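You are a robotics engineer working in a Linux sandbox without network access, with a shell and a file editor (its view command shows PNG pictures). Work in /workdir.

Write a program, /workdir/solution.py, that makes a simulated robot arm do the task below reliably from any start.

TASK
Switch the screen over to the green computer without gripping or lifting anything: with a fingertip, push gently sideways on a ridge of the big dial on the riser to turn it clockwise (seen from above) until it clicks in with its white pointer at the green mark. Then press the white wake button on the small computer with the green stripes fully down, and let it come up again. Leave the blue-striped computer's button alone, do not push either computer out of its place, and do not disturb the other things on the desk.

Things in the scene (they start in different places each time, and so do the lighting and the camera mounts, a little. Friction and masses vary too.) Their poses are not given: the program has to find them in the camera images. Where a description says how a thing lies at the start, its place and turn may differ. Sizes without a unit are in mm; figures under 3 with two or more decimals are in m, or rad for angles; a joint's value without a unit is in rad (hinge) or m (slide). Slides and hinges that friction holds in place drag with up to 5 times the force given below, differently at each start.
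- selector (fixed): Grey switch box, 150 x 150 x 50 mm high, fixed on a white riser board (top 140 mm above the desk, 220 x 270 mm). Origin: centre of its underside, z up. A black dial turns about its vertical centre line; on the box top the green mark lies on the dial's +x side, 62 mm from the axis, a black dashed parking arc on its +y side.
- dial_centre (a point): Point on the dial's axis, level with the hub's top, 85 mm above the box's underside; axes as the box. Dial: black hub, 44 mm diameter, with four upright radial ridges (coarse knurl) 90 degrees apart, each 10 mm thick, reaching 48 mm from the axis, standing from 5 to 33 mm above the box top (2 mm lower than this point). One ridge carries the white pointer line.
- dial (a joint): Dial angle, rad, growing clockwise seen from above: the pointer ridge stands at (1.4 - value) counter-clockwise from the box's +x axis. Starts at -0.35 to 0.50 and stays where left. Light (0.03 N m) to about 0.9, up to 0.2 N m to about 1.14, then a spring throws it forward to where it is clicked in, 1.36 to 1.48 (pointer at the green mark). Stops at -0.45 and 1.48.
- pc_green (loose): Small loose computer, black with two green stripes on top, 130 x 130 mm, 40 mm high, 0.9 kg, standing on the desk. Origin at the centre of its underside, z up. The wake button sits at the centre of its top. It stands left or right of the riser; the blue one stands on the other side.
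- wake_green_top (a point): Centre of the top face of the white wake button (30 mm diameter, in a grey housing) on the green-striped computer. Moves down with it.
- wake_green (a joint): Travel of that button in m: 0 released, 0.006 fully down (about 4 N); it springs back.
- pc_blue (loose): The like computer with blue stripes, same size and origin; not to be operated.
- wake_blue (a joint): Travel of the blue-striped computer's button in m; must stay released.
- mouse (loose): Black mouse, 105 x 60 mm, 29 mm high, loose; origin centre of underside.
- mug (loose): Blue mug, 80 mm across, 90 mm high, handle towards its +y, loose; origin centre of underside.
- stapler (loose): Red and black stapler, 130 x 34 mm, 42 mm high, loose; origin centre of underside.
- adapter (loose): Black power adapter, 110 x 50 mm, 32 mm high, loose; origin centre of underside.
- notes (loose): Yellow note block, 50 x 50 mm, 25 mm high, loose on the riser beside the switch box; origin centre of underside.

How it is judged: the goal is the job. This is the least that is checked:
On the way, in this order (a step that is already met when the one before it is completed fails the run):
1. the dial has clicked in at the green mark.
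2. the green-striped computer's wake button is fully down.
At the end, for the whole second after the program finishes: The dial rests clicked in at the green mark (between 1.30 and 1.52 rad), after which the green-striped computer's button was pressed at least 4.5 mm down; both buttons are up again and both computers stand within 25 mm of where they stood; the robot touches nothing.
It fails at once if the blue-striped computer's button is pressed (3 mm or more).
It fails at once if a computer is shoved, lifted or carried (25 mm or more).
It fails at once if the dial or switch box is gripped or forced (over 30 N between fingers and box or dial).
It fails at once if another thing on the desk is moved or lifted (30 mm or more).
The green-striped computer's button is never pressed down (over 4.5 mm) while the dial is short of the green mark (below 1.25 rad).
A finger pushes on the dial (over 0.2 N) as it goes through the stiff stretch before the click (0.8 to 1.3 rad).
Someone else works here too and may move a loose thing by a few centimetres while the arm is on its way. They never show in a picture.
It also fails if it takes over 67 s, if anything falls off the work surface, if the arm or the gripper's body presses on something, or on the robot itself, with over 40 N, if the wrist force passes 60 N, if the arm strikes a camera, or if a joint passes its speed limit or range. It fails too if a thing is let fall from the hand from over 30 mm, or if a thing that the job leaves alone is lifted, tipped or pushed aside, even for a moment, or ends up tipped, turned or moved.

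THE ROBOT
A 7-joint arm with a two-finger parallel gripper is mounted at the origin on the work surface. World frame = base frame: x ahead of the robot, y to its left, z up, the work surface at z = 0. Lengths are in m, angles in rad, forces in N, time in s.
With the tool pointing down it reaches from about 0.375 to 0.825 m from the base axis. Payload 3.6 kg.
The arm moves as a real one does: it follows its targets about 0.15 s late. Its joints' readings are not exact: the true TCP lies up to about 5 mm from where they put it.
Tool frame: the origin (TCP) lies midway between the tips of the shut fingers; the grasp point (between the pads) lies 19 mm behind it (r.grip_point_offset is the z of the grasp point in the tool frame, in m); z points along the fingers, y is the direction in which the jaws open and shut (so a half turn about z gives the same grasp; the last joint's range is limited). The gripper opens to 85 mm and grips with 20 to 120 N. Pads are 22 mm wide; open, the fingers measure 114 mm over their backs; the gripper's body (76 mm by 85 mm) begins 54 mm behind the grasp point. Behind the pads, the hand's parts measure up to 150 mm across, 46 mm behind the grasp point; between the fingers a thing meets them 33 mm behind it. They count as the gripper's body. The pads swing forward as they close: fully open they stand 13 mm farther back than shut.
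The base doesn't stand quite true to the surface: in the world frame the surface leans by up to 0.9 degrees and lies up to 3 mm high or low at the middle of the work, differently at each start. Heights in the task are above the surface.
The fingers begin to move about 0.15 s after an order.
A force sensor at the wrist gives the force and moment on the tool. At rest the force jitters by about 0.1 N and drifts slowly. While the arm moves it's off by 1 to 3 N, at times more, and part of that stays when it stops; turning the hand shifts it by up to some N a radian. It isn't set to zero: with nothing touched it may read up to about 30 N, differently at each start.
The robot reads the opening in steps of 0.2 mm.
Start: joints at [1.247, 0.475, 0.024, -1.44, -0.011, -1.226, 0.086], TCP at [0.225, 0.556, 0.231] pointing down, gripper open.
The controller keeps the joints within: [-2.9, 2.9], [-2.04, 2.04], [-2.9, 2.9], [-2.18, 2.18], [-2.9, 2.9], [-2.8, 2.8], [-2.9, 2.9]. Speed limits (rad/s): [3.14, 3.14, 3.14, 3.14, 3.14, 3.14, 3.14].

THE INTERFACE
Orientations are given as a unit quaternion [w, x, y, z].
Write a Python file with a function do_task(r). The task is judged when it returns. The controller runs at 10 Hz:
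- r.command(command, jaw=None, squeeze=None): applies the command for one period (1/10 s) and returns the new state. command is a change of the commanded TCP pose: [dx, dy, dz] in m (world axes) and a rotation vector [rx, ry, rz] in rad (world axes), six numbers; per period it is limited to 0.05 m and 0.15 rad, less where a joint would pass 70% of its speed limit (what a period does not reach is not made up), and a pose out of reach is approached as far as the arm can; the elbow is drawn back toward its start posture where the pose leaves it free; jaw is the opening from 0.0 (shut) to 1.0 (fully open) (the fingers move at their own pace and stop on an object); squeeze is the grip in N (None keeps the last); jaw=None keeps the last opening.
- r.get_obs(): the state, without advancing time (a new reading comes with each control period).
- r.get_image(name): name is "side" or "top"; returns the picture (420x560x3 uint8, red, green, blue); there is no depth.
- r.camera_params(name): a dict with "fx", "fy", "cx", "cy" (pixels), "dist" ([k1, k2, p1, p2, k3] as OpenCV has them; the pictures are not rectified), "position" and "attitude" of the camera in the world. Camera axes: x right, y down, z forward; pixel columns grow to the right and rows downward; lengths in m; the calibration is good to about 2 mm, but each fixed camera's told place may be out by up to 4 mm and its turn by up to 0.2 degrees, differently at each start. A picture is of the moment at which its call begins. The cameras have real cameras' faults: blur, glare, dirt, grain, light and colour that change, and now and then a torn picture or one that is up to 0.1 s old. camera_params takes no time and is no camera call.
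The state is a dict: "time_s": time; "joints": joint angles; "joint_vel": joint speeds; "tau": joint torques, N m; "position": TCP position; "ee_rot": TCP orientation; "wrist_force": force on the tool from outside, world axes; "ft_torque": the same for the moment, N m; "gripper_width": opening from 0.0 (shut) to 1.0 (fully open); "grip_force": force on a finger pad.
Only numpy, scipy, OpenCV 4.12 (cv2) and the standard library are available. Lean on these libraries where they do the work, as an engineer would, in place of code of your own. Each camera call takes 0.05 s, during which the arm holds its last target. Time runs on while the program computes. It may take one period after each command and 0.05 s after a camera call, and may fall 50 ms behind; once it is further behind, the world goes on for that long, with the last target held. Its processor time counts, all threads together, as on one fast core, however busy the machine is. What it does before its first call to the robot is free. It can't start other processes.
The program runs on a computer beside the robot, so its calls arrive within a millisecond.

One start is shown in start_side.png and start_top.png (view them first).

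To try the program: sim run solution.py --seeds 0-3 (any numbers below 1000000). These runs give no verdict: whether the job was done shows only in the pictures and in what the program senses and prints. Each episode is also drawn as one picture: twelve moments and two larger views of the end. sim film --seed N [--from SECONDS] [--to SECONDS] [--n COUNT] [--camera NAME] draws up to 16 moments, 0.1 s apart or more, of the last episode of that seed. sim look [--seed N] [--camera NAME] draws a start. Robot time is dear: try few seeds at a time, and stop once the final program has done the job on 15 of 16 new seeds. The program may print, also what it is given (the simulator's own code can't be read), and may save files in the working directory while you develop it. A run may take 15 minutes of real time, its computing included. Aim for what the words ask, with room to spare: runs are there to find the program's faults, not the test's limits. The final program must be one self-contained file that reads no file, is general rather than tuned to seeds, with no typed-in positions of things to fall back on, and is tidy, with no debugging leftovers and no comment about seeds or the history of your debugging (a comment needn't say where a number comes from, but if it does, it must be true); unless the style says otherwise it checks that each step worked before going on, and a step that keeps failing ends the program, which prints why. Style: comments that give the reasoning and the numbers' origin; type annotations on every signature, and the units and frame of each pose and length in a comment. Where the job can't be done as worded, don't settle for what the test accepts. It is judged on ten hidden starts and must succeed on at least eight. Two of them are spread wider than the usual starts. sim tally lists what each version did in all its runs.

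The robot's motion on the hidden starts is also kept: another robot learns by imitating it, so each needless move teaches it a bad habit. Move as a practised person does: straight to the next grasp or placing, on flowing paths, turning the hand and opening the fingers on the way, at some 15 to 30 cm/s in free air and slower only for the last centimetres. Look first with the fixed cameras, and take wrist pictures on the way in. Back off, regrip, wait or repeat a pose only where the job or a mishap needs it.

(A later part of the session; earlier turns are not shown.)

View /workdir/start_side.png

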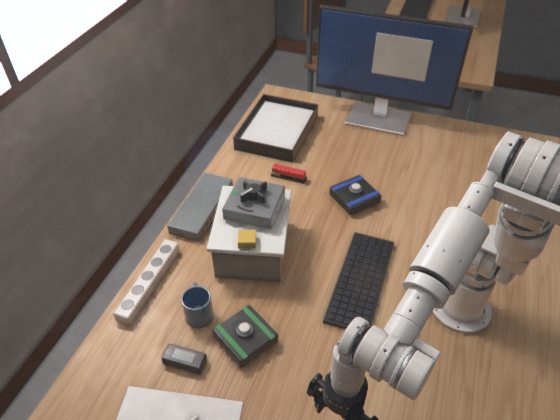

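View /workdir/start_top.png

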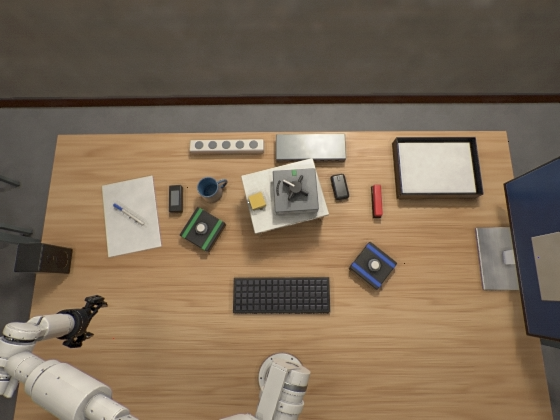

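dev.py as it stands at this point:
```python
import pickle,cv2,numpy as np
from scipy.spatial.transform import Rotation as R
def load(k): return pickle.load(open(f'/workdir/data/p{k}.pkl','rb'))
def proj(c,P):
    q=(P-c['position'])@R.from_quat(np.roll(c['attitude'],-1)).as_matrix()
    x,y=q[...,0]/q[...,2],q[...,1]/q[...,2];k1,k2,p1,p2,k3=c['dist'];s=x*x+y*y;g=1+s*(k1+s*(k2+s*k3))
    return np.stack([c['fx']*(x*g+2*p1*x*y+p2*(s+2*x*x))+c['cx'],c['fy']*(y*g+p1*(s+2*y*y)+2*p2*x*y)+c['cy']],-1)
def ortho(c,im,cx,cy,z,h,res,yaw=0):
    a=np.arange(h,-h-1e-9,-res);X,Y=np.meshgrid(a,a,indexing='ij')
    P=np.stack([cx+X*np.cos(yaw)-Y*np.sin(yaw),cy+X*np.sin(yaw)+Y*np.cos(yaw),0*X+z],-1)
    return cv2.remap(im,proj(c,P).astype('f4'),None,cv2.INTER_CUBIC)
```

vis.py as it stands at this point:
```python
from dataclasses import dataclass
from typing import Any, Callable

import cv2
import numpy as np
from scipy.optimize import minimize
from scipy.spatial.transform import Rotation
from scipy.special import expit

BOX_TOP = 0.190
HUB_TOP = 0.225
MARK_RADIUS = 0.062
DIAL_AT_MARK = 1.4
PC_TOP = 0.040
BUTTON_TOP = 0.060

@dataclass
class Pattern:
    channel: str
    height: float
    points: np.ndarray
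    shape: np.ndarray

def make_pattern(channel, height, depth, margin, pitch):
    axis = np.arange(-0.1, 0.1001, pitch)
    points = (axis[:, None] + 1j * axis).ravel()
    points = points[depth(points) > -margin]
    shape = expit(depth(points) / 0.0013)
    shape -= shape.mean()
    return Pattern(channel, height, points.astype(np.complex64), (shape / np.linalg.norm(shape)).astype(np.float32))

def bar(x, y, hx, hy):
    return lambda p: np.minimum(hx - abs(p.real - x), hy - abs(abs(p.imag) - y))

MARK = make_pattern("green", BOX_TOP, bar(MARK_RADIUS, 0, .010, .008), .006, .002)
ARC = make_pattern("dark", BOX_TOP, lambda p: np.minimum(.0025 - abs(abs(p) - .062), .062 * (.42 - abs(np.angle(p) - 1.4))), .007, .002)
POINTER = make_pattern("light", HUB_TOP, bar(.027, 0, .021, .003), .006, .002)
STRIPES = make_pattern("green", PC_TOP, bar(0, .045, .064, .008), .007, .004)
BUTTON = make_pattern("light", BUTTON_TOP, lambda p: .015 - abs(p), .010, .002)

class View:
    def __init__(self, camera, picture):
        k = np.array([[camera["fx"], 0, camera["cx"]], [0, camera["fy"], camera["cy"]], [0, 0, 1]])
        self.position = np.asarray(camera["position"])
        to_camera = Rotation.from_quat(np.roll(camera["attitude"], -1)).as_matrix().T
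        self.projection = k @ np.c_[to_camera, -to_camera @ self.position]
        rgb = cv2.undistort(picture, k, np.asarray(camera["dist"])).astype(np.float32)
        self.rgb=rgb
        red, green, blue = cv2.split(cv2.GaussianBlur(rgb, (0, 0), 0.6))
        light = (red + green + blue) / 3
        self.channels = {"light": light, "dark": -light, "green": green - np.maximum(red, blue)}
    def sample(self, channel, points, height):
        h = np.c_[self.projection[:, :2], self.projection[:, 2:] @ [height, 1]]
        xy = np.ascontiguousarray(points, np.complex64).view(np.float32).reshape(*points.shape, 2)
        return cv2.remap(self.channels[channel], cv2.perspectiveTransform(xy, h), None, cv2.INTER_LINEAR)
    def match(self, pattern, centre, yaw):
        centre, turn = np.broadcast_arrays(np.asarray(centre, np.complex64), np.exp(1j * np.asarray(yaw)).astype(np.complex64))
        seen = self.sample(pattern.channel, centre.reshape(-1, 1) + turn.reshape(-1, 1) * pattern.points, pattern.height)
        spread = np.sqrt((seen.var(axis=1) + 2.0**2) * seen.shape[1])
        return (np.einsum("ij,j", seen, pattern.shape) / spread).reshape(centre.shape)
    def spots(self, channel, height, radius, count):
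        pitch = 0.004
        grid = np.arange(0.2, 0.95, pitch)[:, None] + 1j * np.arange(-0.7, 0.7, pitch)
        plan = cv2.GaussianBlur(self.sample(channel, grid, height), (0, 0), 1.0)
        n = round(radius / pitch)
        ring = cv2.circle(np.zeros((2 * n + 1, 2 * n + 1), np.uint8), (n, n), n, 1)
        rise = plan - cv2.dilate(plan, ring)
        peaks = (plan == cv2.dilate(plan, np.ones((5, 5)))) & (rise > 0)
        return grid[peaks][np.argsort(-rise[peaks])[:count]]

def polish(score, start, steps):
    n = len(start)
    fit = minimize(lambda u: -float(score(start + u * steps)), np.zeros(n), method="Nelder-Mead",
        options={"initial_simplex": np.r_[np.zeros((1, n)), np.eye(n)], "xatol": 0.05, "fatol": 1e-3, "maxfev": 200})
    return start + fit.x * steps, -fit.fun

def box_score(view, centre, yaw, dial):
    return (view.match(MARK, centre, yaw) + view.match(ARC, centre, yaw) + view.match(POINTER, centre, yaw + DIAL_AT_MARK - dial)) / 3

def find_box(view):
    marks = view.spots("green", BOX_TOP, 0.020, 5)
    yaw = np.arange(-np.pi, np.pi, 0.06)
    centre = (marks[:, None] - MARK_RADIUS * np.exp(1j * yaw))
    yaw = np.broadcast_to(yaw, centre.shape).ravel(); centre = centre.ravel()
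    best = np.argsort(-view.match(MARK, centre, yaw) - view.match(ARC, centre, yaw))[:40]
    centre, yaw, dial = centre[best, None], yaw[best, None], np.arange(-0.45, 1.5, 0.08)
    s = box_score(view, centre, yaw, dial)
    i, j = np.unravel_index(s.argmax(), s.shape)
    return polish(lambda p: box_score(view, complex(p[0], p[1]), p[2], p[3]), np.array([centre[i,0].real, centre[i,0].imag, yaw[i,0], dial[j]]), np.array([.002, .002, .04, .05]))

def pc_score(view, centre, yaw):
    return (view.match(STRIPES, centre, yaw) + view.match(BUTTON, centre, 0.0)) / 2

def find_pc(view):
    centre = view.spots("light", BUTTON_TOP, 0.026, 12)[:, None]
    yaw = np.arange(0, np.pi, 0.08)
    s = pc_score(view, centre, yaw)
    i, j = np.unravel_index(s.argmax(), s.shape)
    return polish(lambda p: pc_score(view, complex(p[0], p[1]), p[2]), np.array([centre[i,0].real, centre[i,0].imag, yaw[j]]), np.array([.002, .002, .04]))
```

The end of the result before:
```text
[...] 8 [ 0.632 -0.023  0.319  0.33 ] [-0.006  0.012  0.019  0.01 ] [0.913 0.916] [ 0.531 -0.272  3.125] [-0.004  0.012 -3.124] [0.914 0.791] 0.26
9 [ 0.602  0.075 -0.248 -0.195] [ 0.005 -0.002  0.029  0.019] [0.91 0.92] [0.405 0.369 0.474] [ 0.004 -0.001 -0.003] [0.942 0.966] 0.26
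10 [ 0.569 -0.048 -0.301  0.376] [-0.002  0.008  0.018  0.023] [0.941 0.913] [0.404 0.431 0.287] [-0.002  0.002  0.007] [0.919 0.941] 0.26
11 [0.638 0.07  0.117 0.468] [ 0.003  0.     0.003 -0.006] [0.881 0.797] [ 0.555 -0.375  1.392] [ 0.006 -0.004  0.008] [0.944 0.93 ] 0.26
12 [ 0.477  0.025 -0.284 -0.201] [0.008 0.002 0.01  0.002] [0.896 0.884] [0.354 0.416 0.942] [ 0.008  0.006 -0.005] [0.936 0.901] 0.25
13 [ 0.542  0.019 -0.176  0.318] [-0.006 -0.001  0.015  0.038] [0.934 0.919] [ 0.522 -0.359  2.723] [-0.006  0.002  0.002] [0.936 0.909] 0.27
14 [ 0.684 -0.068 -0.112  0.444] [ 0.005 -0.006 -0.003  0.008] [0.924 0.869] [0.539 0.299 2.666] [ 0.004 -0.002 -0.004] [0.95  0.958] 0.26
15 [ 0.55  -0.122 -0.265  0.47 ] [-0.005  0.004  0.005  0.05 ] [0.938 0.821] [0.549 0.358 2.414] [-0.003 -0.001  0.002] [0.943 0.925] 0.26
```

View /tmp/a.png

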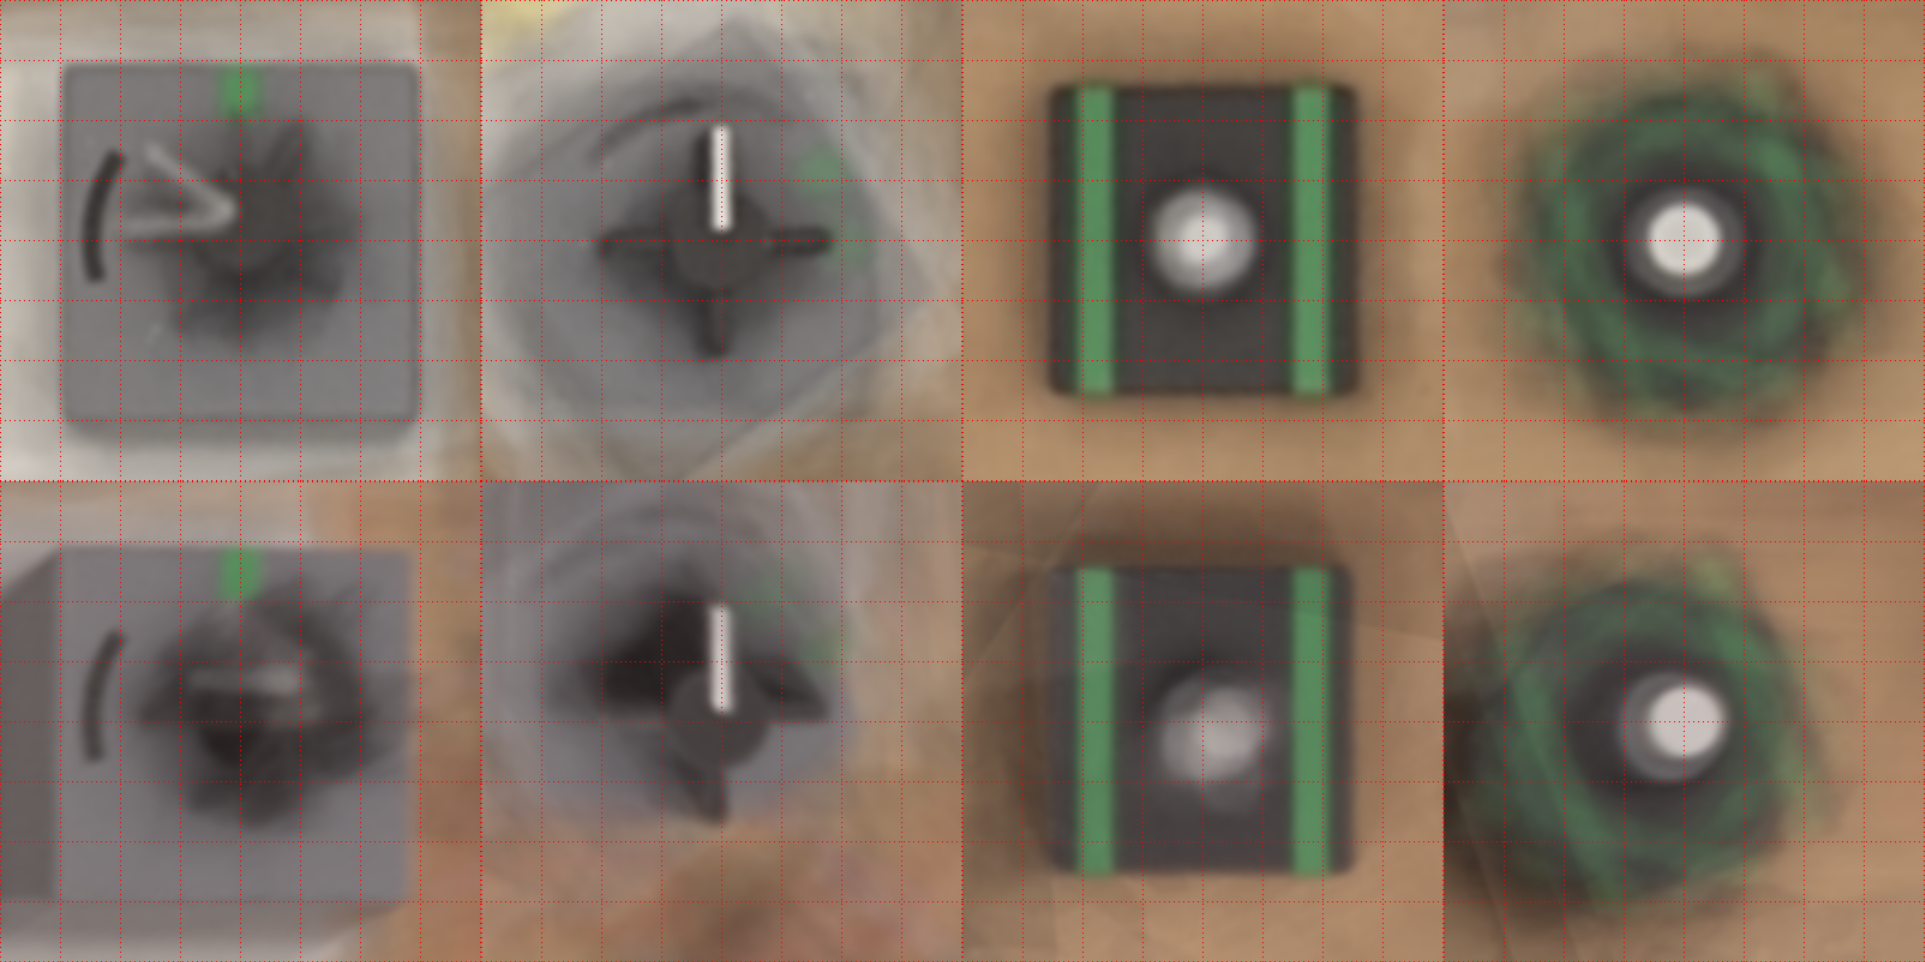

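```bash
cd /workdir; cat > t2.py <<'E'
import vis
from vis import *; from dev import *
np.set_printoptions(precision=4,suppress=True,linewidth=200)
V=[View(d['cam'][n],d['im'][n][0]) for d in map(load,range(16)) for n in('top','side')]
B=[find_box(v)[0] for v in V];P=[find_pc(v)[0] for v in V]
def ev():
    r=[polish(lambda p: box_score(v, complex(p[0], p[1]), p[2], p[3]),b,np.array([.001,.001,.02,.02])) for v,b in zip(V,B)]
    x=np.array([a for a,_ in r]);dd=x[1::2]-x[::2]
    return round(np.mean([s for _,s in r]),4),dd.mean(0),dd.std(0)
for ar in(.059,.060,.061):
  for ac in (1.36,1.4):
    for pz in (.225,.226,.227):
      vis.ARC=make_pattern("dark", BOX_TOP+.0005, lambda p: np.minimum(.003 - abs(abs(p) - ar), ar * (.45 - abs(np.angle(p) - ac))), .007, .002)
      vis.POINTER = make_pattern("light", pz, bar(.026, 0, .022, .003), .006, .002)
      print(ar,ac,pz,*ev())
for z in (.057,.059,.06,.061,.063):
    vis.BUTTON.height=z
    print(z,np.mean([polish(lambda p: pc_score(v, complex(p[0], p[1]), p[2]),b,np.array([.001,.001,.02]))[1] for v,b in zip(V,P)]))
E
python3 t2.py
```

```text
0.059 1.36 0.225 0.879 [-0.0002  0.0017  0.0043  0.0182] [0.0047 0.0045 0.0132 0.0252]
0.059 1.36 0.226 0.8829 [-0.0003  0.0019  0.0031  0.0068] [0.0047 0.0046 0.0123 0.0211]
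0.059 1.36 0.227 0.8853 [-0.0004  0.002   0.0021 -0.0012] [0.0046 0.0046 0.0141 0.0219]
0.059 1.4 0.225 0.8934 [-0.0002  0.0017  0.0035  0.0155] [0.0047 0.0046 0.0119 0.0231]
0.059 1.4 0.226 0.8971 [-0.0003  0.0019  0.003   0.0081] [0.0046 0.0045 0.0127 0.0222]
0.059 1.4 0.227 0.8992 [-0.0004  0.0021  0.0009 -0.0031] [0.0046 0.0046 0.0129 0.0201]
0.06 1.36 0.225 0.8888 [-0.0002  0.0017  0.0054  0.0181] [0.0046 0.0045 0.0134 0.0228]
0.06 1.36 0.226 0.8914 [-0.0003  0.0019  0.0045  0.0077] [0.0046 0.0045 0.0131 0.021 ]
0.06 1.36 0.227 0.8925 [-0.0004  0.002   0.0013 -0.0051] [0.0046 0.0046 0.0129 0.0176]
0.06 1.4 0.225 0.8998 [-0.0002  0.0017  0.0043  0.0175] [0.0046 0.0046 0.0118 0.0219]
0.06 1.4 0.226 0.9024 [-0.0003  0.0019  0.0017  0.005 ] [0.0046 0.0045 0.0122 0.0196]
0.06 1.4 0.227 0.9031 [-0.0004  0.002   0.0012 -0.0057] [0.0046 0.0046 0.0114 0.0171]
0.061 1.36 0.225 0.8966 [-0.0002  0.0017  0.0049  0.0146] [0.0047 0.0046 0.0129 0.0223]
0.061 1.36 0.226 0.898 [-0.0003  0.0019  0.0038  0.0054] [0.0046 0.0045 0.0122 0.0184]
0.061 1.36 0.227 0.8977 [-0.0003  0.0021  0.0013 -0.0067] [0.0046 0.0045 0.0127 0.0199]
0.061 1.4 0.225 0.9045 [-0.0002  0.0017  0.0041  0.0163] [0.0046 0.0045 0.0118 0.0198]
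0.061 1.4 0.226 0.9055 [-0.0003  0.002   0.0016  0.0051] [0.0046 0.0045 0.0115 0.0173]
0.061 1.4 0.227 0.905 [-0.0003  0.002  -0.0004 -0.0116] [0.0047 0.0045 0.0118 0.0206]
0.057 0.9235247503966093
0.059 0.9271764140576124
0.06 0.9272722024470568
0.061 0.9261940196156502
0.063 0.9206334594637156
```

```bash
cd /workdir; sed -i 's/"light", HUB_TOP, bar(.027, 0, .021, .003)/"light", HUB_TOP+.0013, bar(.026, 0, .022, .003)/' vis.py
cat vis.py > explore.py; cat >> explore.py <<'E'

import pickle, os
from scipy.interpolate import BPoly
def do_task(r):
    log=[];cams={n:r.camera_params(n) for n in('top','side')}
    vs=[View(cams[n],r.get_image(n)) for n in cams]
    b=np.mean([find_box(v)[0] for v in vs],0);pcs=[find_pc(v)[0] for v in vs];pc=np.mean(pcs,0)
    o=r.get_obs();pos=o['position'].copy();rot=Rotation.from_quat(np.roll(o['ee_rot'],-1))
    m=rot.as_matrix();cur=np.r_[pos,np.arctan2(m[1,0],m[0,0])]
    def step(p,tag,pic=False):
        nonlocal cur,rot
        new=Rotation.from_euler('xz',[np.pi,p[3]])
        o=r.command(np.r_[p[:3]-cur[:3],(new*rot.inv()).as_rotvec()],jaw=0.0);cur=np.array(p);rot=new
        log.append(dict(tag=tag,cmd=cur,obs=o,im={n:r.get_image(n) for n in cams} if pic else None));return o
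    def bez(P,T,tag,every=0):
        B=BPoly(np.array(P)[:,None,:],[0,1]);n=int(T*10)
        for i in range(1,n+1):
            u=i/n;step(B(u*u*(3-2*u)),tag,every and i%every==0)
    def fp(a,z=.206):
        th=b[2]+1.4-a;c=complex(b[0],b[1])-np.exp(1j*th)*(.043+.0125j);return np.array([c.real,c.imag,z,th-.1])
    a=b[3]-.5
    try:
        s=cur.copy();s[2]=.29
        bez([cur,s,fp(a,.33),fp(a,.30),fp(a)],3.5,'go')
        for i in range(3):o=step(cur,'hold',i==2)
        f0=o['wrist_force'];i=0
        while a<1.5:
            a+=.08 if a<.7 else .04;i+=1
            o=step(fp(a),f'push {a:.2f}',i%4==0)
            if np.linalg.norm(o['wrist_force']-f0)>13:break
        a-=.25
        for i in range(3):step(fp(a),'back',i==2)
        d=complex(b[0]-pc[0],b[1]-pc[1]);yaw=(np.angle(d)+np.pi/2)%np.pi-np.pi/2
        g=lambda z:np.array([pc[0],pc[1],z,yaw])
        bez([cur,fp(a,.33),fp(a,.33),g(.33),g(.25),g(.085)],3.5,'pc',2)
        for i in range(3):o=step(cur,'hold')
        f0=o['wrist_force']
        while cur[2]>.04:
            o=step(cur-[0,0,.001,0],'press')
            if o['wrist_force'][2]-f0[2]>9:break
        for i in range(4):step(cur,'hold',i==3)
        bez([cur,g(.12)],.8,'up')
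    finally:
        k=0
        while os.path.exists(f'/workdir/data/e{k}.pkl'):k+=1
        pickle.dump(dict(log=log,cams=cams,b=b,pcs=pcs,bs=[find_box(v)[0] for v in vs]),open(f'/workdir/data/e{k}.pkl','wb'))
E
sim run explore.py --seeds 8-9
cat > an.py <<'E'
import sys
from vis import *; from dev import *
np.set_printoptions(precision=2,suppress=True,linewidth=200)
d=pickle.load(open(f'data/e{sys.argv[1]}.pkl','rb'));print(d['b'],d['pcs'])
f0=d['log'][0]['obs']['wrist_force']
for l in d['log']:
    o=l['obs'];s=''
    if l['im']:
        for (n,c),b,p in zip(d['cams'].items(),d['bs'],d['pcs']):
            v=View(c,l['im'][n]);A=np.arange(-.5,1.6,.01);m=v.match(POINTER,complex(*b[:2]),b[2]+1.4-A)
            s+=f" | {n} dial {A[m.argmax()]:.2f} ({m.max():.2f}) pc {v.match(STRIPES,complex(*p[:2]),p[2]):.2f} {v.match(BUTTON,complex(*p[:2]),0):.2f}"
    print(f"{o['time_s']:.2f}",l['tag'],(o['position']*1000).round(1),((l['cmd'][:3]-o['position'])*1000).round(1),(o['wrist_force']-f0).round(1),s)
E
python3 an.py 0
```

```text
seed 8: ran (20.2 s)
  peaks (forces smoothed over 0.04 s; joint_speed as a share of its limit): {'wrist_N': 29.48, 'joint_speed': 0.58}
seed 9: stopped at 3.52 s: the force at the wrist passed 60 N (3.52 s)
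  peaks (forces smoothed over 0.04 s; joint_speed as a share of its limit): {'wrist_N': 60.7, 'joint_speed': 0.47}
seed 8 drawn, picture: /workdir/pics/film_18_8.png
seed 9 drawn, picture: /workdir/pics/film_18_9.png
2 run
[ 0.63 -0.02  0.33  0.32] [array([ 0.53, -0.27,  3.13]), array([ 0.53, -0.26,  0.01])]
0.20 go [221.3 556.4 229.9] [ 0.  -0.   0.4] [0. 0. 0.] 
0.30 go [221.8 556.4 230.8] [-0.3 -0.3  1.2] [0.5 0.1 0.1] 
0.40 go [222.6 556.  232. ] [-0.3 -1.1  2.8] [ 0.3 -0.2 -0.2] 
0.50 go [224.1 554.6 234.1] [ 0.4 -2.8  4.3] [ 0.2 -1.1 -0.3] 
0.60 go [226.8 552.1 237.8] [ 1.8 -6.1  4.9] [0.  0.6 0.7] 
0.70 go [231.6 548.  243.1] [  4.  -11.7   4.6] [0.  0.6 0.9] 
0.80 go [238.6 540.5 249.1] [  7.1 -18.5   4.2] [-0.7  1.2 -0.1] 
0.90 go [247.7 527.6 254.2] [ 11.8 -25.    5. ] [0.7 0.5 1.3] 
1.00 go [260.3 510.2 260. ] [ 16.7 -32.4   5.3] [ 0.8  0.3 -1.8] 
1.10 go [276.8 487.6 266.1] [ 21.7 -39.9   5.2] [-0.8 -0.3  0.9] 
1.20 go [297.1 459.7 272.2] [ 26.2 -47.    4.9] [-1.2  1.4  1.8] 
1.30 go [321.  427.  278.3] [ 30.1 -53.3   4.4] [ 1.7  2.2 -1.8] 
1.40 go [347.8 390.  283.9] [ 33.2 -58.4   3.6] [ 1.4  1.1 -0.5] 
1.50 go [376.1 350.5 288.9] [ 36.2 -62.9   2.8] [ 2.6  1.8 -0.6] 
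1.60 go [404.4 309.7 292.6] [ 39.5 -66.8   2.4] [ 1.6 -2.2  1. ] 
1.70 go [431.  267.6 295.5] [ 44.2 -68.6   1.8] [ 1.1 -0.6  1.8] 
1.80 go [459.  226.7 299.4] [ 46.1 -69.9  -1. ] [ 1.  -2.1  0.8] 
1.90 go [487.5 186.5 301.1] [ 45.5 -68.8  -2.8] [1.9 0.1 0.6] 
2.00 go [515.2 147.1 301.6] [ 43.  -64.9  -4.7] [ 3.8 -1.2  0.4] 
2.10 go [541.  109.1 301. ] [ 39.3 -58.1  -6.6] [ 2.3  1.  -1.9] 
2.20 go [564.5  72.4 299. ] [ 34.7 -47.9  -8.4] [2.  2.4 0.8] 
2.30 go [584.7  43.3 295.8] [ 29.9 -40.7 -10.1] [-1.1 -0.5  0.9] 
2.40 go [601.3  19.9 291.2] [ 25.7 -34.7 -11.5] [3.2 1.2 2.3] 
2.50 go [614.6   0.4 285.7] [ 21.9 -28.4 -12.8] [ 1.4 -1.1  1.2] 
2.60 go [624.4 -14.9 279.3] [ 18.9 -22.7 -13.9] [ 0.8  0.7 -0.4] 
2.70 go [632.4 -26.  271.9] [ 15.6 -18.4 -14.5] [0.6 0.1 1.1] 
2.80 go [638.7 -32.  263.1] [ 12.4 -16.7 -13.9] [1.9 0.  1.1] 
2.90 go [643.5 -35.5 254.3] [  9.6 -15.8 -13.4] [1.6 1.9 0.5] 
3.00 go [647.9 -37.7 247.1] [  6.2 -15.1 -14.1] [ 1.   0.3 -0.1] 
3.10 go [649.1 -38.9 238.4] [  5.5 -14.6 -12.7] [-0.2  0.4  0. ] 
3.20 go [649.4 -39.6 230.1] [  5.3 -14.1 -11. ] [1.2 0.2 0.2] 
3.30 go [649.8 -40.1 226.5] [  5.  -13.7 -12.8] [-1.5  2.1 26.4] 
3.40 go [650.5 -40.1 225.6] [  4.3 -13.7 -16.1] [-8.2  1.2 47.1] 
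3.50 go [651.4 -39.6 224.9] [  3.4 -14.2 -18. ] [-15.4   6.1  60.6]
```

```bash
cd /workdir; python3 an.py 1 | tail -n +28
```

View /workdir/pics/film_18_8.png

```text
2.80 go [601.1   7.6 265.5] [  1.5  -0.4 -16.4] [ 2.7 -1.2  0. ] 
2.90 go [606.5   4.7 257.6] [ -2.2   0.1 -16.7] [ 1.  -0.  -0.3] 
3.00 go [609.4   3.3 248.8] [ -4.1   0.3 -15.7] [ 1.4 -0.9 -0.4] 
3.10 go [610.2   2.6 239.5] [ -4.6   0.3 -13.8] [ 1.7 -1.6  0.6] 
3.20 go [610.6   2.2 231.2] [ -4.8   0.4 -12.1] [ 2.2  1.2 -0.2] 
3.30 go [610.7   2.1 224. ] [ -4.8   0.5 -10.4] [ 1.5  0.6 -0.4] 
3.40 go [610.8   2.  218. ] [-4.9  0.6 -8.5] [ 1.8 -0.2  0.4] 
3.50 go [610.7   1.9 213.3] [-4.8  0.6 -6.4] [ 1.4 -0.1 -0.3] 
3.60 go [610.7   1.8 210.1] [-4.8  0.7 -4.1] [2.  0.4 0.4] 
3.70 hold [610.7   1.8 208.5] [-4.8  0.8 -2.5] [ 2.1 -0.   0.2] 
3.80 hold [610.7   1.7 207.9] [-4.8  0.8 -1.9] [2.2 0.3 0.1] 
3.90 hold [610.7   1.7 207.6] [-4.8  0.9 -1.6] [2.1 0.1 0.1]  | top dial 1.20 (0.45) pc 0.92 0.94 | side dial -0.23 (0.96) pc 0.93 0.97
4.10 push -0.66 [610.6   1.6 207.3] [-6.3 -2.2 -1.3] [ 1.8  0.8 -0.5] 
4.20 push -0.58 [609.7   0.  207.3] [-7.3 -3.7 -1.3] [ 0.9 -0.  -0. ] 
4.30 push -0.50 [608.1  -2.2 207. ] [-7.7 -4.5 -1. ] [ 1.8 -0.3 -0.2] 
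4.40 push -0.42 [606.1  -4.9 206.6] [-8.1 -4.4 -0.6] [1.3 0.6 0.6]  | top dial 1.27 (0.40) pc 0.92 0.94 | side dial -0.23 (0.96) pc 0.93 0.97
4.60 push -0.34 [602.9  -9.2 205.7] [-7.5 -2.7  0.3] [1.1 0.3 1.7] 
4.70 push -0.26 [601.  -11.1 205. ] [-8.3 -3.1  1. ] [ 1.3  0.9 -0.2] 
4.80 push -0.18 [598.4 -13.3 204.1] [-8.6 -3.   1.9] [ 1.7  0.5 -0.8] 
4.90 push -0.10 [596.1 -15.4 204.1] [-9.3 -2.8  1.9] [2.7 0.3 0.6]  | top dial 0.42 (0.36) pc 0.92 0.94 | side dial -0.15 (0.96) pc 0.93 0.97
5.10 push -0.02 [591.9 -18.5 204. ] [-8.3 -1.2  2. ] [ 1.3  0.2 -0.4] 
5.20 push 0.06 [589.6 -20.1 204. ] [-9.3 -1.   2. ] [ 1.5 -0.3  0.1] 
5.30 push 0.14 [586.5 -21.8 204. ] [-9.7 -0.4  2. ] [ 0.9 -0.1 -0.4] 
5.40 push 0.22 [583.2 -23.3 204.1] [-9.8  0.4  1.9] [ 1.  -1.2 -1.5]  | top dial 1.59 (0.30) pc 0.92 0.94 | side dial 0.14 (0.94) pc 0.93 0.97
5.60 push 0.30 [578.3 -25.1 204.1] [-8.5  1.6  1.9] [ 1.5 -1.2 -0.1] 
5.70 push 0.38 [575.7 -25.8 204.1] [-9.5  2.1  1.9] [ 0.9 -1.5 -2. ] 
5.80 push 0.46 [572.4 -26.3 204.2] [-9.8  2.6  1.8] [ 1.6  0.3 -0.3] 
5.90 push 0.54 [568.9 -26.5 204.3] [-9.8  3.2  1.7] [ 0.7 -1.4 -0.4]  | top dial 1.59 (0.37) pc 0.92 0.94 | side dial 0.44 (0.88) pc 0.93 0.97
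6.10 push 0.62 [564.  -26.1 204.4] [-8.5  3.4  1.6] [-0.1 -1.6  0.9] 
6.20 push 0.70 [561.4 -25.8 204.4] [-9.3  4.   1.6] [-0.1 -0.5  1.2] 
6.30 push 0.74 [558.3 -25.1 204.4] [-7.9  3.8  1.6] [-0.2 -0.6  0.3] 
6.40 push 0.78 [556.  -24.3 204.5] [-7.3  3.7  1.5] [ 0.1 -1.3 -0.5]  | top dial 1.59 (0.32) pc 0.92 0.94 | side dial 0.71 (0.85) pc 0.93 0.97
6.60 push 0.82 [553.5 -22.9 205. ] [-6.4  3.   1. ] [ 0.2 -0.5 -0.4] 
6.70 push 0.86 [552.3 -21.9 205.8] [-6.9  2.8  0.2] [ 0.3 -0.3 -1.3] 
6.80 push 0.90 [550.7 -21.1 206. ] [-6.9  2.8 -0. ] [-0.8 -0.5 -0.2] 
6.90 push 0.94 [549.2 -20.2 206.1] [-6.9  2.7 -0.1] [-0.9 -0.8  0.4]  | top dial 0.43 (0.36) pc 0.92 0.94 | side dial 0.90 (0.72) pc 0.93 0.97
7.10 push 0.98 [547.1 -18.7 206.4] [-6.3  2.2 -0.4] [ 0.1 -0.4 -1.6] 
7.20 push 1.02 [546.2 -18.5 206.6] [-6.9  3.  -0.6] [ 1.1 -2.6 -3.7] 
7.30 push 1.06 [544.9 -18.1 206.6] [-7.1  3.7 -0.6] [ 3.  -2.9 -5.6] 
7.40 push 1.10 [543.5 -17.6 206.6] [-7.1  4.2 -0.6] [ 1.3 -3.  -5.9]  | top dial 0.54 (0.36) pc 0.92 0.94 | side dial 1.02 (0.62) pc 0.93 0.97
7.60 push 1.14 [541.3 -16.3 206.9] [-6.2  4.2 -0.9] [ 1.5 -2.7 -4. ] 
7.70 push 1.18 [540.  -15.3 207.2] [-6.2  4.3 -1.2] [-0.2 -2.4 -3.7] 
7.80 push 1.22 [538.6 -13.9 207.5] [-6.   4.2 -1.5] [-0.6 -1.3 -0.5] 
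7.90 push 1.26 [536.3 -10.3 207.4] [-4.9  2.  -1.4] [-0.7  1.3 -0.3]  | top dial 1.59 (0.27) pc 0.92 0.94 | side dial 1.34 (0.49) pc 0.93 0.97
8.10 push 1.30 [535.   -5.9 207.5] [-4.8 -1.  -1.5] [-1.9  0.9  1. ] 
8.20 push 1.34 [534.6  -6.4 207.5] [-5.5  0.8 -1.5] [-1.   0.4  0.8] 
8.30 push 1.38 [534.1  -6.7 207.5] [-6.1  2.6 -1.5] [0.1 0.6 0.5] 
8.40 push 1.42 [533.   -5.5 207.5] [-5.9  3.  -1.5] [-0.4  0.4 -0.1]  | top dial 1.57 (0.45) pc 0.92 0.94 | side dial 1.47 (0.39) pc 0.93 0.97
8.60 push 1.46 [531.4  -3.6 207.6] [-5.2  2.6 -1.6] [-1.   0.5  0.8] 
8.70 push 1.50 [530.6  -2.8 207.6] [-5.3  3.4 -1.6] [-0.3 -1.1 -0.4] 
8.80 back [530.5  -3.  207.6] [ 1.1 -5.6 -1.6] [-0.9  1.2 -0.4] 
8.90 back [532.   -3.4 206.3] [-0.3 -5.3 -0.3] [ 0.4  2.6 -0.6] 
9.00 back [533.   -5.2 205.8] [-1.4 -3.4  0.2] [-0.6  1.2  0.1]  | top dial 1.54 (0.41) pc 0.92 0.94 | side dial 1.52 (0.39) pc 0.93 0.97
9.20 pc [535.2  -9.4 207.1] [-3.6  0.7  0.4] [-1.1  1.6 -0.3] 
9.30 pc [535.9 -10.9 208.6] [-4.2  2.3  3.1] [-0.7  1.4  0.2]  | top dial 1.40 (0.29) pc 0.92 0.94 | side dial 1.51 (0.39) pc 0.93 0.97
9.50 pc [536.2 -10.1 213.5] [-4.5  1.5  4.9] [-1.6  2.8 -0.3] 
9.60 pc [536.2  -9.8 218.3] [-4.6  1.3  8.6] [-0.6  2.2  0.6]  | top dial 1.59 (0.30) pc 0.92 0.94 | side dial 1.52 (0.39) pc 0.93 0.97
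9.80 pc [536.2  -9.4 228.6] [-4.8  1.3  8.1] [-0.4  1.3  0.2] 
9.90 pc [536.1  -9.  235.6] [-4.9  1.8 11.8] [-0.2  1.1 -0.1]  | top dial 1.59 (0.27) pc 0.92 0.94 | side dial 1.50 (0.45) pc 0.93 0.97
10.10 pc [535.8  -7.9 249. ] [-5.2  2.5  9.4] [-0.9  1.6 -0.5] 
10.20 pc [535.3  -6.7 256.7] [-5.8  4.5 12.3] [-0.3  1.8 -0.4]  | top dial 1.59 (0.34) pc 0.92 0.94 | side dial 1.52 (0.46) pc 0.93 0.97
10.40 pc [534.1  -4.  270.5] [-6.3  7.   8.7] [-0.7  2.7 -0.2] 
10.50 pc [532.9  -0.1 277.7] [-7.5 10.6 10.7] [-1.7  2.  -1.1]  | top dial 1.42 (0.24) pc 0.92 0.94 | side dial 1.50 (0.73) pc 0.93 0.97
10.70 pc [530.   12.3 289.6] [-8.   8.7  6.6] [-0.9  2.3  0. ] 
10.80 pc [527.5  18.1 295.2] [-10.   16.7   7.5] [-0.9  1.9  0.1]  | top dial 1.34 (0.27) pc 0.92 0.94 | side dial 1.50 (0.76) pc 0.93 0.97
11.00 pc [522.2  37.9 303.9] [-10.2  13.9   3.6] [-0.5  2.7 -0.2] 
11.10 pc [519.4  44.9 307.8] [-13.9  27.2   2.8] [-0.6  0.7 -1.2]  | top dial -0.31 (0.40) pc 0.92 0.94 | side dial 1.50 (0.74) pc 0.93 0.97
11.30 pc [513.3  74.9 313.9] [-15.3  20.3  -2.2] [0.  2.6 1.4] 
11.40 pc [507.5  85.3 315.2] [-17.7  35.2  -4.3] [ 0.2  0.  -0.3]  | top dial 1.48 (0.88) pc 0.64 0.94 | side dial 1.50 (0.73) pc 0.93 0.97
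11.60 pc [497.3 121.7 314.6] [-16.1  25.4  -6.5] [0.3 3.1 1.5] 
11.70 pc [490.8 136.3 312.9] [-18.4  38.   -9.6] [-0.8  0.   0.4]  | top dial 1.48 (0.91) pc 0.32 -0.36 | side dial 1.48 (0.49) pc 0.93 0.97
11.90 pc [479.2 175.2 308.6] [-15.5  25.8 -12.3] [-0.9  2.1  1.6] 
12.00 pc [474.  189.5 305.2] [-18.4  36.8 -17.8] [1.3 3.2 0.8]  | top dial 1.48 (0.90) pc 0.44 0.81 | side dial 1.47 (0.41) pc 0.93 0.97
12.20 pc [462.1 227.3 294.5] [-14.   22.1 -17.9] [-1.  3.  1.] 
12.30 pc [458.5 238.9 286.9] [-17.   30.8 -23.3] [0.3 2.3 2. ]  | top dial 1.48 (0.91) pc 0.69 0.94 | side dial 1.52 (0.80) pc 0.93 0.97
12.50 pc [448.  271.4 270.8] [-12.   15.4 -21.7] [0.9 2.9 1.3] 
12.60 pc [445.5 279.8 260.5] [-14.   20.7 -27.3] [ 0.6  1.  -0.3]  | top dial 1.48 (0.91) pc 0.78 -0.15 | side dial 1.53 (0.80) pc 0.93 0.97
12.80 pc [437.9 303.1 240.5] [ -9.7   7.9 -24.5] [1.4 2.1 2.1] 
12.90 pc [437.1 307.8 228.1] [-11.4  10.7 -30. ] [ 2.6  3.  -0.7]  | top dial 1.48 (0.91) pc 0.63 0.87 | side dial 1.52 (0.67) pc 0.93 0.97
13.10 pc [430.7 321.6 204.5] [ -6.6   2.  -24.7] [-0.1  5.3  0.5] 
13.20 pc [430.  323.5 189.8] [ -7.    3.4 -28.1] [-0.2  3.  -1. ]  | top dial 1.48 (0.91) pc 0.61 0.94 | side dial 1.50 (0.73) pc 0.93 0.97
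13.40 pc [428.2 327.7 165.6] [ -5.7   1.  -21.4] [-0.   3.4  0.7] 
13.50 pc [427.6 328.9 152.3] [ -5.5   0.7 -24.2] [ 1.6  2.3 -0.2]  | top dial 1.48 (0.90) pc 0.58 0.93 | side dial 1.50 (0.75) pc 0.93 0.97
13.70 pc [426.7 330.2 131. ] [ -4.7  -0.3 -17.2] [0.9 3.7 0.4] 
13.80 pc [426.9 330.2 120.3] [ -4.9  -0.1 -18.5] [1.9 4.3 0.5]  | top dial 1.48 (0.92) pc 0.55 0.72 | side dial 1.50 (0.75) pc 0.86 0.97
14.00 pc [426.9 329.5 104.1] [ -5.    0.6 -11.4] [1.1 3.7 0.8] 
14.10 pc [427.  329.5  97.5] [ -5.    0.7 -10.6] [-0.2  4.2 -0.6]  | top dial 1.48 (0.90) pc 0.56 0.37 | side dial 1.50 (0.75) pc 0.84 0.96
14.30 pc [426.7 329.3  89.2] [-4.8  0.8 -4.2] [1.1 3.6 0.4] 
14.40 hold [426.5 329.5  87.6] [-4.5  0.6 -2.6] [ 1.2  3.5 -0. ] 
14.50 hold [426.5 329.5  86.9] [-4.6  0.6 -1.9] [1.  3.4 0. ] 
14.60 hold [426.6 329.4  86.5] [-4.6  0.7 -1.5] [1.  3.5 0.2] 
14.70 press [426.6 329.3  86.1] [-4.6  0.8 -2.1] [0.9 3.4 0.1] 
14.80 press [426.7 329.3  85.6] [-4.7  0.8 -2.6] [ 1.   3.5 -0.1] 
14.90 press [426.7 329.3  85.1] [-4.8  0.8 -3.1] [ 0.6  3.4 -0.3] 
15.00 press [426.8 329.4  84.4] [-4.8  0.8 -3.4] [0.6 3.1 0.5] 
15.10 press [426.8 329.3  83.3] [-4.8  0.8 -3.3] [ 1.1  3.4 -0.1] 
15.20 press [426.8 329.3  82.2] [-4.8  0.8 -3.2] [0.7 3.6 0.1] 
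15.30 press [426.7 329.3  81.1] [-4.8  0.9 -3.1] [ 0.8  3.7 -0. ] 
15.40 press [426.7 329.3  80. ] [-4.8  0.9 -3. ] [ 0.6  3.8 -0.3] 
15.50 press [426.7 329.3  79. ] [-4.8  0.9 -3. ] [0.8 3.6 0.6] 
15.60 press [426.7 329.2  78. ] [-4.8  0.9 -3. ] [0.8 3.5 0.1] 
15.70 press [426.7 329.3  77. ] [-4.8  0.9 -3. ] [1.1 3.1 0.1] 
15.80 press [426.7 329.2  76. ] [-4.8  0.9 -3. ] [1.  3.1 0.2] 
15.90 press [426.7 329.3  75. ] [-4.8  0.9 -3. ] [1.2 3.1 0.3] 
16.00 press [426.7 329.2  74. ] [-4.8  0.9 -3. ] [ 1.1  3.4 -0.2] 
16.10 press [426.7 329.2  73. ] [-4.8  0.9 -3. ] [ 0.5  3.6 -0.2] 
16.20 press [426.7 329.2  72. ] [-4.8  0.9 -3. ] [ 1.   3.4 -0.2] 
16.30 press [426.7 329.3  71. ] [-4.8  0.9 -3. ] [0.4 3.3 0.1] 
16.40 press [426.7 329.2  70. ] [-4.8  0.9 -3. ] [0.7 3.1 0.1] 
16.50 press [426.7 329.2  69. ] [-4.8  0.9 -3. ] [0.6 3.6 0. ] 
16.60 press [426.7 329.3  68. ] [-4.8  0.9 -3. ] [0.8 3.2 0.2] 
16.70 press [426.7 329.3  67. ] [-4.8  0.9 -3. ] [0.8 3.6 0.1] 
16.80 press [426.7 329.2  66. ] [-4.8  0.9 -3. ] [0.7 3.6 0.5] 
16.90 press [426.7 329.2  65.1] [-4.8  0.9 -3.1] [0.5 3.4 1.4] 
17.00 press [426.7 329.2  64.2] [-4.8  0.9 -3.2] [0.5 3.3 2.1] 
17.10 press [426.8 329.2  63.2] [-4.8  0.9 -3.2] [0.6 3.8 3. ] 
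17.20 press [426.7 329.3  62.2] [-4.8  0.9 -3.2] [0.6 3.8 2.9] 
17.30 press [426.7 329.3  61.2] [-4.8  0.9 -3.2] [0.5 3.4 3.1] 
17.40 press [426.7 329.3  60.2] [-4.8  0.9 -3.2] [0.9 4.  3.7] 
17.50 press [426.8 329.2  59.5] [-4.8  0.9 -3.5] [0.1 3.6 8.8] 
17.60 press [426.8 329.3  59.3] [-4.8  0.9 -4.3] [-1.7  3.  15.7] 
17.70 hold [426.9 329.2  59.1] [-4.9  0.9 -4.1] [-3.2  2.8 21.9] 
17.80 hold [426.9 329.3  59. ] [-4.9  0.9 -4. ] [-3.8  2.3 24.3] 
17.90 hold [426.9 329.3  59. ] [-4.9  0.9 -4. ] [-4.2  2.1 26.1] 
18.00 hold [426.9 329.3  59. ] [-4.9  0.9 -4. ] [-4.4  1.9 27.4]  | top dial 1.48 (0.91) pc 0.59 -0.14 | side dial 1.50 (0.75) pc 0.62 0.19
18.20 up [426.9 329.3  58.9] [-4.9  0.9 -1.1] [-5.1  1.7 29. ] 
18.30 up [426.8 329.2  59.2] [-4.8  0.9  6. ] [ 0.1  4.6 18.8] 
18.40 up [426.2 328.7  61.5] [-4.2  1.4 14.1] [3.6 5.1 2.6] 
18.50 up [424.3 327.2  69.4] [-2.4  3.  18.1] [ 0.2  3.2 -0. ] 
18.60 up [424.8 327.5  81.6] [-2.8  2.6 17.8] [1.6 4.  0.4] 
18.70 up [426.1 328.7  94.5] [-4.1  1.4 15.3] [1.1 3.3 0.1] 
18.80 up [426.7 329.1 106. ] [-4.7  1.  11.2] [2.2 3.6 0.7] 
18.90 up [426.9 329.1 114.6] [-4.9  1.   5.4] [1.1 3.3 0.3]
```

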